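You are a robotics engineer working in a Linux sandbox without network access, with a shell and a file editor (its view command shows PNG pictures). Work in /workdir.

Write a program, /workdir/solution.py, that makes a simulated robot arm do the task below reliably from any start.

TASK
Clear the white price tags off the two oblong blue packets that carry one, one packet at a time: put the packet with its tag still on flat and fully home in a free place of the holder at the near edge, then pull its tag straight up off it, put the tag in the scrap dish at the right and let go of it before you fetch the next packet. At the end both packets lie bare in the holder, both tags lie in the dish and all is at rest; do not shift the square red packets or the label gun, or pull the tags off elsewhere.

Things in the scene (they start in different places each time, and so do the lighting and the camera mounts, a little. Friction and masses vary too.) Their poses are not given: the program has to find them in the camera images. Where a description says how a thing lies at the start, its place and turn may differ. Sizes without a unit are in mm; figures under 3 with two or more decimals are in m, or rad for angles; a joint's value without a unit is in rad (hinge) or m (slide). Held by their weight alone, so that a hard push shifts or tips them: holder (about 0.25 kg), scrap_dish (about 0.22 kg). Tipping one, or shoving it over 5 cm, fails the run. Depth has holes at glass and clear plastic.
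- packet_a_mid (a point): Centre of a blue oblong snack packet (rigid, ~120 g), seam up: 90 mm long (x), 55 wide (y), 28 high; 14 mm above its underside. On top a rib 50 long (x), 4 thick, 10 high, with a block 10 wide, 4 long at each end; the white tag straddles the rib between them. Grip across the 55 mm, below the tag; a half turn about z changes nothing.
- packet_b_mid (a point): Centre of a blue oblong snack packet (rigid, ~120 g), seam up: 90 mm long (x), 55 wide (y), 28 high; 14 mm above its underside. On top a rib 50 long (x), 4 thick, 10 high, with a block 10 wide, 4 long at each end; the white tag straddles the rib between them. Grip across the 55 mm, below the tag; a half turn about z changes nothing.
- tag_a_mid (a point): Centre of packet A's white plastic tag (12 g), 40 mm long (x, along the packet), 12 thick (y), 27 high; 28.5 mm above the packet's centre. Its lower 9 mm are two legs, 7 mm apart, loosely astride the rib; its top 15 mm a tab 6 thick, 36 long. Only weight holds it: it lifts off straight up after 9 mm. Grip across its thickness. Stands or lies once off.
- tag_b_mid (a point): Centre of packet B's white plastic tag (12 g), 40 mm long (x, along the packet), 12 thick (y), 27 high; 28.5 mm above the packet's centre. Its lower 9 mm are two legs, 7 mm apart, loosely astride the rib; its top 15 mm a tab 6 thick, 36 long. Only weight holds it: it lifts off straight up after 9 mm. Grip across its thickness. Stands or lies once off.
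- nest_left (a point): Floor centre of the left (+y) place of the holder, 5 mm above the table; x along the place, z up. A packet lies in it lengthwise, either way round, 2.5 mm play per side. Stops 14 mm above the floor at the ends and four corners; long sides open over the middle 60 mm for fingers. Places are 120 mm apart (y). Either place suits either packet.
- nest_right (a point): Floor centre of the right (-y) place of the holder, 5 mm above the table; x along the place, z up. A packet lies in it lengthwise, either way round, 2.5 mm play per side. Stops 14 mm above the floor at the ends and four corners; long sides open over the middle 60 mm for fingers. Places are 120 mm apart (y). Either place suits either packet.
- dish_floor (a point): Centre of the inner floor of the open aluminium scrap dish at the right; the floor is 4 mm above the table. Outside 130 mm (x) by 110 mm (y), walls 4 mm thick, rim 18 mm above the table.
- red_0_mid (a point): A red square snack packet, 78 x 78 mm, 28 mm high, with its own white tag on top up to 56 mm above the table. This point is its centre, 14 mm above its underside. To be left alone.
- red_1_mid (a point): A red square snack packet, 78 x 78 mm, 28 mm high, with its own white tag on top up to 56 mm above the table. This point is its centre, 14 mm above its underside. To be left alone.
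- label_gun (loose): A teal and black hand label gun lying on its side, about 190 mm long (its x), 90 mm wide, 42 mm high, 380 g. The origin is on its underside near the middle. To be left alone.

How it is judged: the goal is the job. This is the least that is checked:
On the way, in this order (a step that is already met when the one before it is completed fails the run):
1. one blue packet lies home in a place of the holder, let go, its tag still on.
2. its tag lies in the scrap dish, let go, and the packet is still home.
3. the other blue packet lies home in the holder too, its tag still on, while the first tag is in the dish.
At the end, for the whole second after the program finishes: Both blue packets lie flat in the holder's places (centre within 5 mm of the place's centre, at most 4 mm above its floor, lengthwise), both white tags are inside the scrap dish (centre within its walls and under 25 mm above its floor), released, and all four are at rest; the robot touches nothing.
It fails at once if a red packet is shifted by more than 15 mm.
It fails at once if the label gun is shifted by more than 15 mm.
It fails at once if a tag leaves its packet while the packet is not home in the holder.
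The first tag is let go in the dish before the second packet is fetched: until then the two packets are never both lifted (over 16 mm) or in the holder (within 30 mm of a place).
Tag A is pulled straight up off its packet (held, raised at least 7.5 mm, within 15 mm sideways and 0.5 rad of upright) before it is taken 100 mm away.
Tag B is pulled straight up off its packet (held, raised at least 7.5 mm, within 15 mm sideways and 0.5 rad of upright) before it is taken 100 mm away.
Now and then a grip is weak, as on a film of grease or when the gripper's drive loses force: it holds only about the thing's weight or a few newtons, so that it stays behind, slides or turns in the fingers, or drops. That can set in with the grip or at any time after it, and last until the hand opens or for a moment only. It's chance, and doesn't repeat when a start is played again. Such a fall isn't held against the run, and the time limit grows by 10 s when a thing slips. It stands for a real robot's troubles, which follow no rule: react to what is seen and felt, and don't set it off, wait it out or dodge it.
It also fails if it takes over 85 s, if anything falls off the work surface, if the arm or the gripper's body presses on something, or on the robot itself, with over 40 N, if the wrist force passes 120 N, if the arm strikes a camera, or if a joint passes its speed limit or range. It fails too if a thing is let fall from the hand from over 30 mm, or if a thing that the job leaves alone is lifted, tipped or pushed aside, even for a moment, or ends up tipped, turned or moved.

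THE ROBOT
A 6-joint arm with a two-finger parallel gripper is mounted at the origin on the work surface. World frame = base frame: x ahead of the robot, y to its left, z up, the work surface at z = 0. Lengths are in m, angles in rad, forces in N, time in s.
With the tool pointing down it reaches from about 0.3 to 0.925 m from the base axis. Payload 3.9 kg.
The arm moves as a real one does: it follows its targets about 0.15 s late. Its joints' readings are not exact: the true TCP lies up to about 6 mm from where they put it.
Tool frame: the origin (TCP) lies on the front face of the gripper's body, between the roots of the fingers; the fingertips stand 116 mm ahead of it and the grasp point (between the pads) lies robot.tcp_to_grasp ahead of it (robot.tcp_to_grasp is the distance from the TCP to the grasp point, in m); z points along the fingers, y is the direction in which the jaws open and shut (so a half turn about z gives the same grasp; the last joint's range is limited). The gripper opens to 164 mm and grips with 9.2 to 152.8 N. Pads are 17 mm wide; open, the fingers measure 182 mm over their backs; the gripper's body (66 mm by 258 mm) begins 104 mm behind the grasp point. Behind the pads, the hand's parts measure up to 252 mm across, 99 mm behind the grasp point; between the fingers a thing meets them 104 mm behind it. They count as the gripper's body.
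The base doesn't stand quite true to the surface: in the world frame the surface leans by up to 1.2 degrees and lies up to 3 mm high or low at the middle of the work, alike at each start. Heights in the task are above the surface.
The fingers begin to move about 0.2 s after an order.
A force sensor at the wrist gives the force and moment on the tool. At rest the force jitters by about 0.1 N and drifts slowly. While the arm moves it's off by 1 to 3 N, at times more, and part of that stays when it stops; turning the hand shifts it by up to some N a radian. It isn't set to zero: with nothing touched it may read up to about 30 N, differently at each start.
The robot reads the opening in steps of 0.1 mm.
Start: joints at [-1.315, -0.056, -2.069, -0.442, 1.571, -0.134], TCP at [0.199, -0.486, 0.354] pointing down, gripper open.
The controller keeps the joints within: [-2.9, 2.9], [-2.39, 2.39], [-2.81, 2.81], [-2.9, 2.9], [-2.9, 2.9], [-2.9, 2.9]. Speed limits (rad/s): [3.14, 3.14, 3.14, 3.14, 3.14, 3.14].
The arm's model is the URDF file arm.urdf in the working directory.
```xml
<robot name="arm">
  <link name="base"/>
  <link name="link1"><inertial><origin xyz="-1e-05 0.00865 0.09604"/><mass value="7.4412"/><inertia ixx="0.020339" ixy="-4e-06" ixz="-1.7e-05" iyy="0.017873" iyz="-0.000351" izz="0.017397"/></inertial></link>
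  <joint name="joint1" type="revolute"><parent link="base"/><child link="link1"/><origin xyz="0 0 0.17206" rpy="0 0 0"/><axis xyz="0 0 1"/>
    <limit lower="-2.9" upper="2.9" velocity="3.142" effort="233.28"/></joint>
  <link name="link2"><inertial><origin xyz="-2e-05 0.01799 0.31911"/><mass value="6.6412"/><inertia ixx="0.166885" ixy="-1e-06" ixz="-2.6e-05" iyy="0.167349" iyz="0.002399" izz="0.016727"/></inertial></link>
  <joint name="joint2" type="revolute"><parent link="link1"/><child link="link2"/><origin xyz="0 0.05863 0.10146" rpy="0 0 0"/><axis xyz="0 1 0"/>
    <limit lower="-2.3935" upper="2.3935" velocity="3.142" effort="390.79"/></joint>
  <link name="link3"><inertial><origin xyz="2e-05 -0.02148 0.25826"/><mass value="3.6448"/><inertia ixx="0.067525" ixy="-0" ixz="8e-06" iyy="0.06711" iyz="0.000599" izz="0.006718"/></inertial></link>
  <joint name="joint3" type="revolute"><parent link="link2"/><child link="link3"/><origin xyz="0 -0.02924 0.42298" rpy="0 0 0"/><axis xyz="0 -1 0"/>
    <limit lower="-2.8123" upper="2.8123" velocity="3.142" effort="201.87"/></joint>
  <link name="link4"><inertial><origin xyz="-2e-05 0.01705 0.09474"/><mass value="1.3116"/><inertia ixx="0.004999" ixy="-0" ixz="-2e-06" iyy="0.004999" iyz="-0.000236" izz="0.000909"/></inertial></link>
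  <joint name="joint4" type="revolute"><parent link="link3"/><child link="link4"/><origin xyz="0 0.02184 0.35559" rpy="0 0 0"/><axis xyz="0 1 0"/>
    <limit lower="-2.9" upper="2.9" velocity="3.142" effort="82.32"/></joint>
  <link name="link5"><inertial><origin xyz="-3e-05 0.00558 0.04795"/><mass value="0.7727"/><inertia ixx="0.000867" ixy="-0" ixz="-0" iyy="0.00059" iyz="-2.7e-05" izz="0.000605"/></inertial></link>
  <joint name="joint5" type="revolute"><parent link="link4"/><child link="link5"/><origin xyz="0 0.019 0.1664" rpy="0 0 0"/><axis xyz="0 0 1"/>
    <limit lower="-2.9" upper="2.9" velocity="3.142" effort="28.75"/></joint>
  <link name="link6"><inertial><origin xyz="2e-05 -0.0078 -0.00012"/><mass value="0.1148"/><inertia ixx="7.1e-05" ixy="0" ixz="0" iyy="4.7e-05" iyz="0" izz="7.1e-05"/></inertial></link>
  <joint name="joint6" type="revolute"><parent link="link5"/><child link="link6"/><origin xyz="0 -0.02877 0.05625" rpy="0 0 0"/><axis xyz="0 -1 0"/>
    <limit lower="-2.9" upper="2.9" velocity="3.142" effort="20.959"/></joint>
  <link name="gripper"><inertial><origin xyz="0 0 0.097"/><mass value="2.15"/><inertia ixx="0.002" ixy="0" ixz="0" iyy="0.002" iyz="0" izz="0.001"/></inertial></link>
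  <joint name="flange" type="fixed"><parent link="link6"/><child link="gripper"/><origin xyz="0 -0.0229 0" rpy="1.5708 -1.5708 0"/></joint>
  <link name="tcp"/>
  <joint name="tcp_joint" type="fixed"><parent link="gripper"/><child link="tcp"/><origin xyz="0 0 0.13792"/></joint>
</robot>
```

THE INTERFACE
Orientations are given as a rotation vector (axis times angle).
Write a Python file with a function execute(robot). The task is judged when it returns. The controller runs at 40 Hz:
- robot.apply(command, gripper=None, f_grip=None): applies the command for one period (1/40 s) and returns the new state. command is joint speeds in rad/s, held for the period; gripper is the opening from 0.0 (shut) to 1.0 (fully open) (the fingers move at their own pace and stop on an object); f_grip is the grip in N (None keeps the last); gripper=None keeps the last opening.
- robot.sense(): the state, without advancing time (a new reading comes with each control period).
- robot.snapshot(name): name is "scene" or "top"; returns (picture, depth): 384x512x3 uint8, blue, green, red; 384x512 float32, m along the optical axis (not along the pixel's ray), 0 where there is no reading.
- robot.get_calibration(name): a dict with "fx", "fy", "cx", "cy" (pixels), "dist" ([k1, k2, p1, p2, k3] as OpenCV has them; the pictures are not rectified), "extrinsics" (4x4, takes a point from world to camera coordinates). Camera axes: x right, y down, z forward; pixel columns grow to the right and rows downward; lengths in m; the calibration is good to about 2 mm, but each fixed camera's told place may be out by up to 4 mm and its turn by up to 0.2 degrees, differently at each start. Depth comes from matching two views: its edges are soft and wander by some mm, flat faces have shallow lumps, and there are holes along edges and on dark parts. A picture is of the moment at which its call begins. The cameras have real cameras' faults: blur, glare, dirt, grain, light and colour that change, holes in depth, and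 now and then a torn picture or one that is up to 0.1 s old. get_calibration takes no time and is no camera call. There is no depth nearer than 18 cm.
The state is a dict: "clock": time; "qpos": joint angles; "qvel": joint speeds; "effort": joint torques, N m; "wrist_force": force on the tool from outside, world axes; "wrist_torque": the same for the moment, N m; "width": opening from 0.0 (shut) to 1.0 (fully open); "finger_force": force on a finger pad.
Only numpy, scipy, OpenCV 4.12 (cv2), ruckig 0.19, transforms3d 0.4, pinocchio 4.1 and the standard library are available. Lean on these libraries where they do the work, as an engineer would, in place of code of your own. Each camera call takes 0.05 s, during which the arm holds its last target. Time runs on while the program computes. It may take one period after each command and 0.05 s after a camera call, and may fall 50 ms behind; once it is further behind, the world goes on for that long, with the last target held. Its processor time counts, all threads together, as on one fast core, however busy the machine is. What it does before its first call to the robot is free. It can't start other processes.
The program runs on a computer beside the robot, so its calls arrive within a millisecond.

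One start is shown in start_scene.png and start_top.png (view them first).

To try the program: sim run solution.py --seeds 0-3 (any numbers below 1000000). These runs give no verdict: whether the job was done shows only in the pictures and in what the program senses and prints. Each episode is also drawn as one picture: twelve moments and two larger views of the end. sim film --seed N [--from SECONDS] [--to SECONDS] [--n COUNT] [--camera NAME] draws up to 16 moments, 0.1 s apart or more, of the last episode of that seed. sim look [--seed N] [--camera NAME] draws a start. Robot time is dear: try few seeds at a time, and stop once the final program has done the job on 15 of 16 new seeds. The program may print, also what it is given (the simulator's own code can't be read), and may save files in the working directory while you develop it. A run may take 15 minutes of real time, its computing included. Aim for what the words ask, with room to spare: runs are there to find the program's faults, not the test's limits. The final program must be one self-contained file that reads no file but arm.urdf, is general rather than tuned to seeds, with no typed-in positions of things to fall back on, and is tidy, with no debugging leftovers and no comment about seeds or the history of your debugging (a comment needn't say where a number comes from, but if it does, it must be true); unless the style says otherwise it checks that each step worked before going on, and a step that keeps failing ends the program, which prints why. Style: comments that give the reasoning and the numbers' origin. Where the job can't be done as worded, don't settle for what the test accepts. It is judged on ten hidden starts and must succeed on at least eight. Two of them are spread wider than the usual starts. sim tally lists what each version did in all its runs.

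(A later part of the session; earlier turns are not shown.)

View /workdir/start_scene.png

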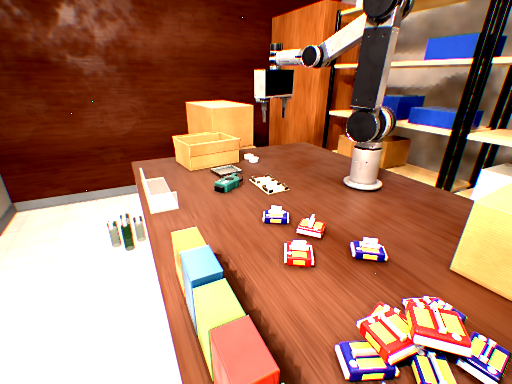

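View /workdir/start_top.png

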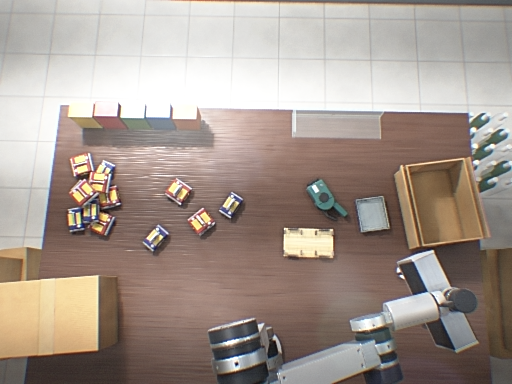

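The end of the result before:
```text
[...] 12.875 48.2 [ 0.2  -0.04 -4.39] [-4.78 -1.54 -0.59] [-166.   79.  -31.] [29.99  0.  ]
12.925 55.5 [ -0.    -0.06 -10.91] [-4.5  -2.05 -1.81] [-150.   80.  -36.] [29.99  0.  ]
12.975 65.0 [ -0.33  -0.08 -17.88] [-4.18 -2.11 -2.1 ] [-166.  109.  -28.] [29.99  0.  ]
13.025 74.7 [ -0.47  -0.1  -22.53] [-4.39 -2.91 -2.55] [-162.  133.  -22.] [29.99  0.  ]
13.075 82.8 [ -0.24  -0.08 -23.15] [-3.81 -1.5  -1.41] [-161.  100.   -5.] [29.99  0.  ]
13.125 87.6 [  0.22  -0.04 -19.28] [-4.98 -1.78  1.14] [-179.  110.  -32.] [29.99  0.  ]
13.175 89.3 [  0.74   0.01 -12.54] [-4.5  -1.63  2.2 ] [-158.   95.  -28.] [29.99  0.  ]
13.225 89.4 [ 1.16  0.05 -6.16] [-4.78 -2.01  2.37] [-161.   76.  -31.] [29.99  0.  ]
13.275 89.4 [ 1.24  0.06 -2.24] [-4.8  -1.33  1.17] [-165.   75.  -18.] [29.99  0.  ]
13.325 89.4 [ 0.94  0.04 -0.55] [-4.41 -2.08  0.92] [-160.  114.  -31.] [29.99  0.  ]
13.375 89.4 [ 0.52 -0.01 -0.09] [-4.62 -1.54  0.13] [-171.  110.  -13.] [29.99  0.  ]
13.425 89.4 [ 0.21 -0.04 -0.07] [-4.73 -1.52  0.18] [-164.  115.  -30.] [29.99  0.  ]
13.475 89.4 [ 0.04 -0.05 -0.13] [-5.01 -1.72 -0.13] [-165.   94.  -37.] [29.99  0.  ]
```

View /workdir/pics/film_7_0.png

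```bash
cd /workdir; python3 -c "
import pickle
for k in range(6): print(k,pickle.load(open(f'd/g{k}.pkl','rb'))['top_cal']['extrinsics'][0])"
```

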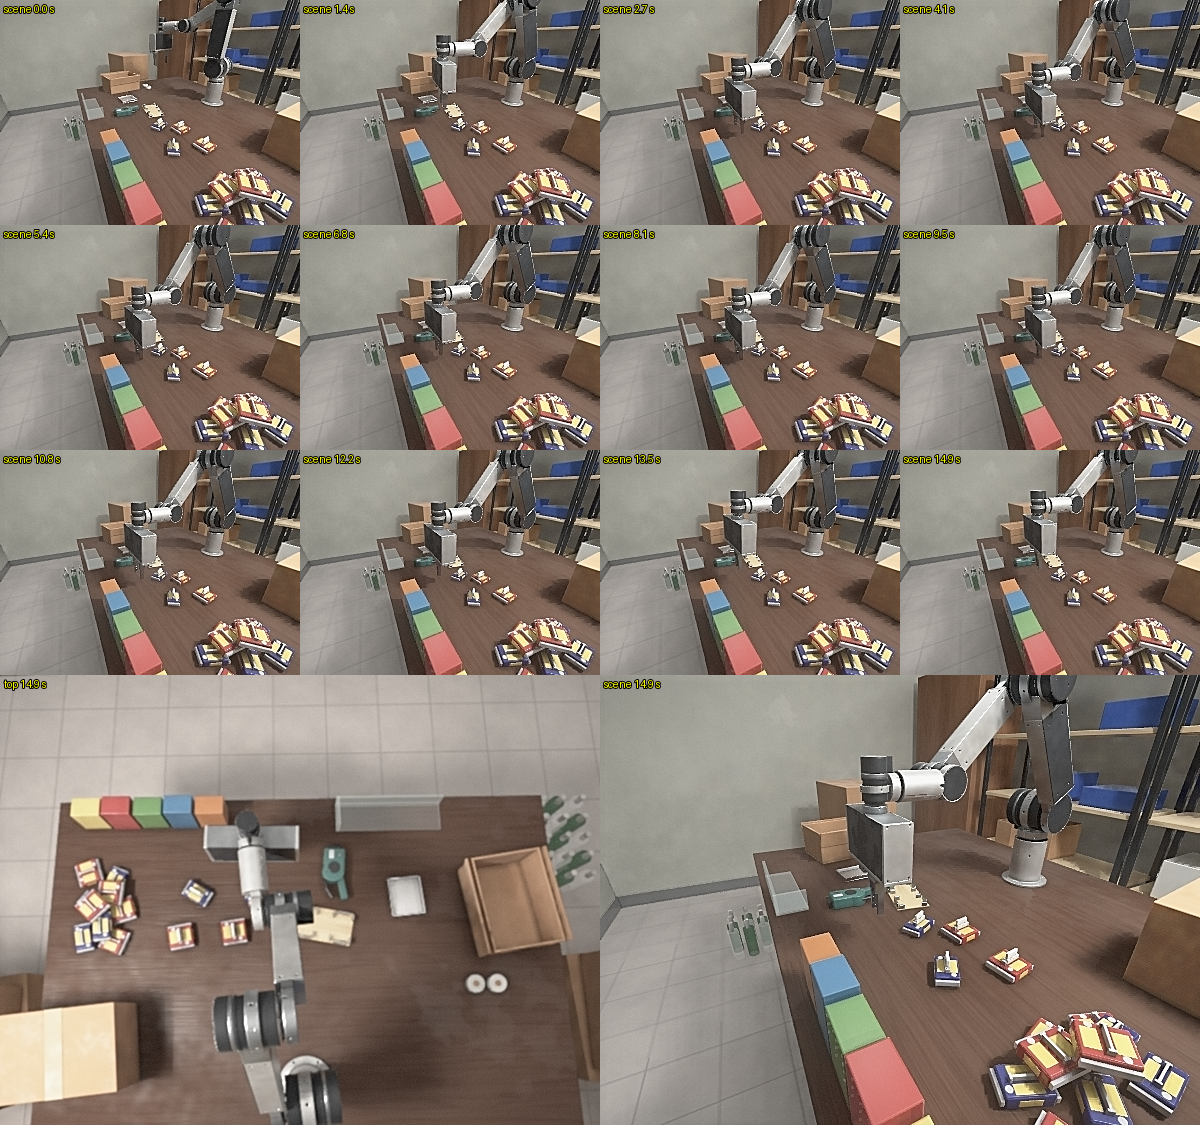

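```text
0 [-0.06799635 -0.9976834  -0.00207872  0.0527896 ]
1 [ 0.02293185 -0.99970687 -0.00776589  0.02499732]
2 [-0.01840223 -0.99980539 -0.0071085   0.02257539]
3 [-0.03397918 -0.99933225 -0.01343392  0.04591854]
4 [ 6.64433977e-02 -9.97790110e-01 -4.13676855e-04 -9.71856040e-03]
5 [-0.07723427 -0.99697893 -0.00823905  0.05953224]
```

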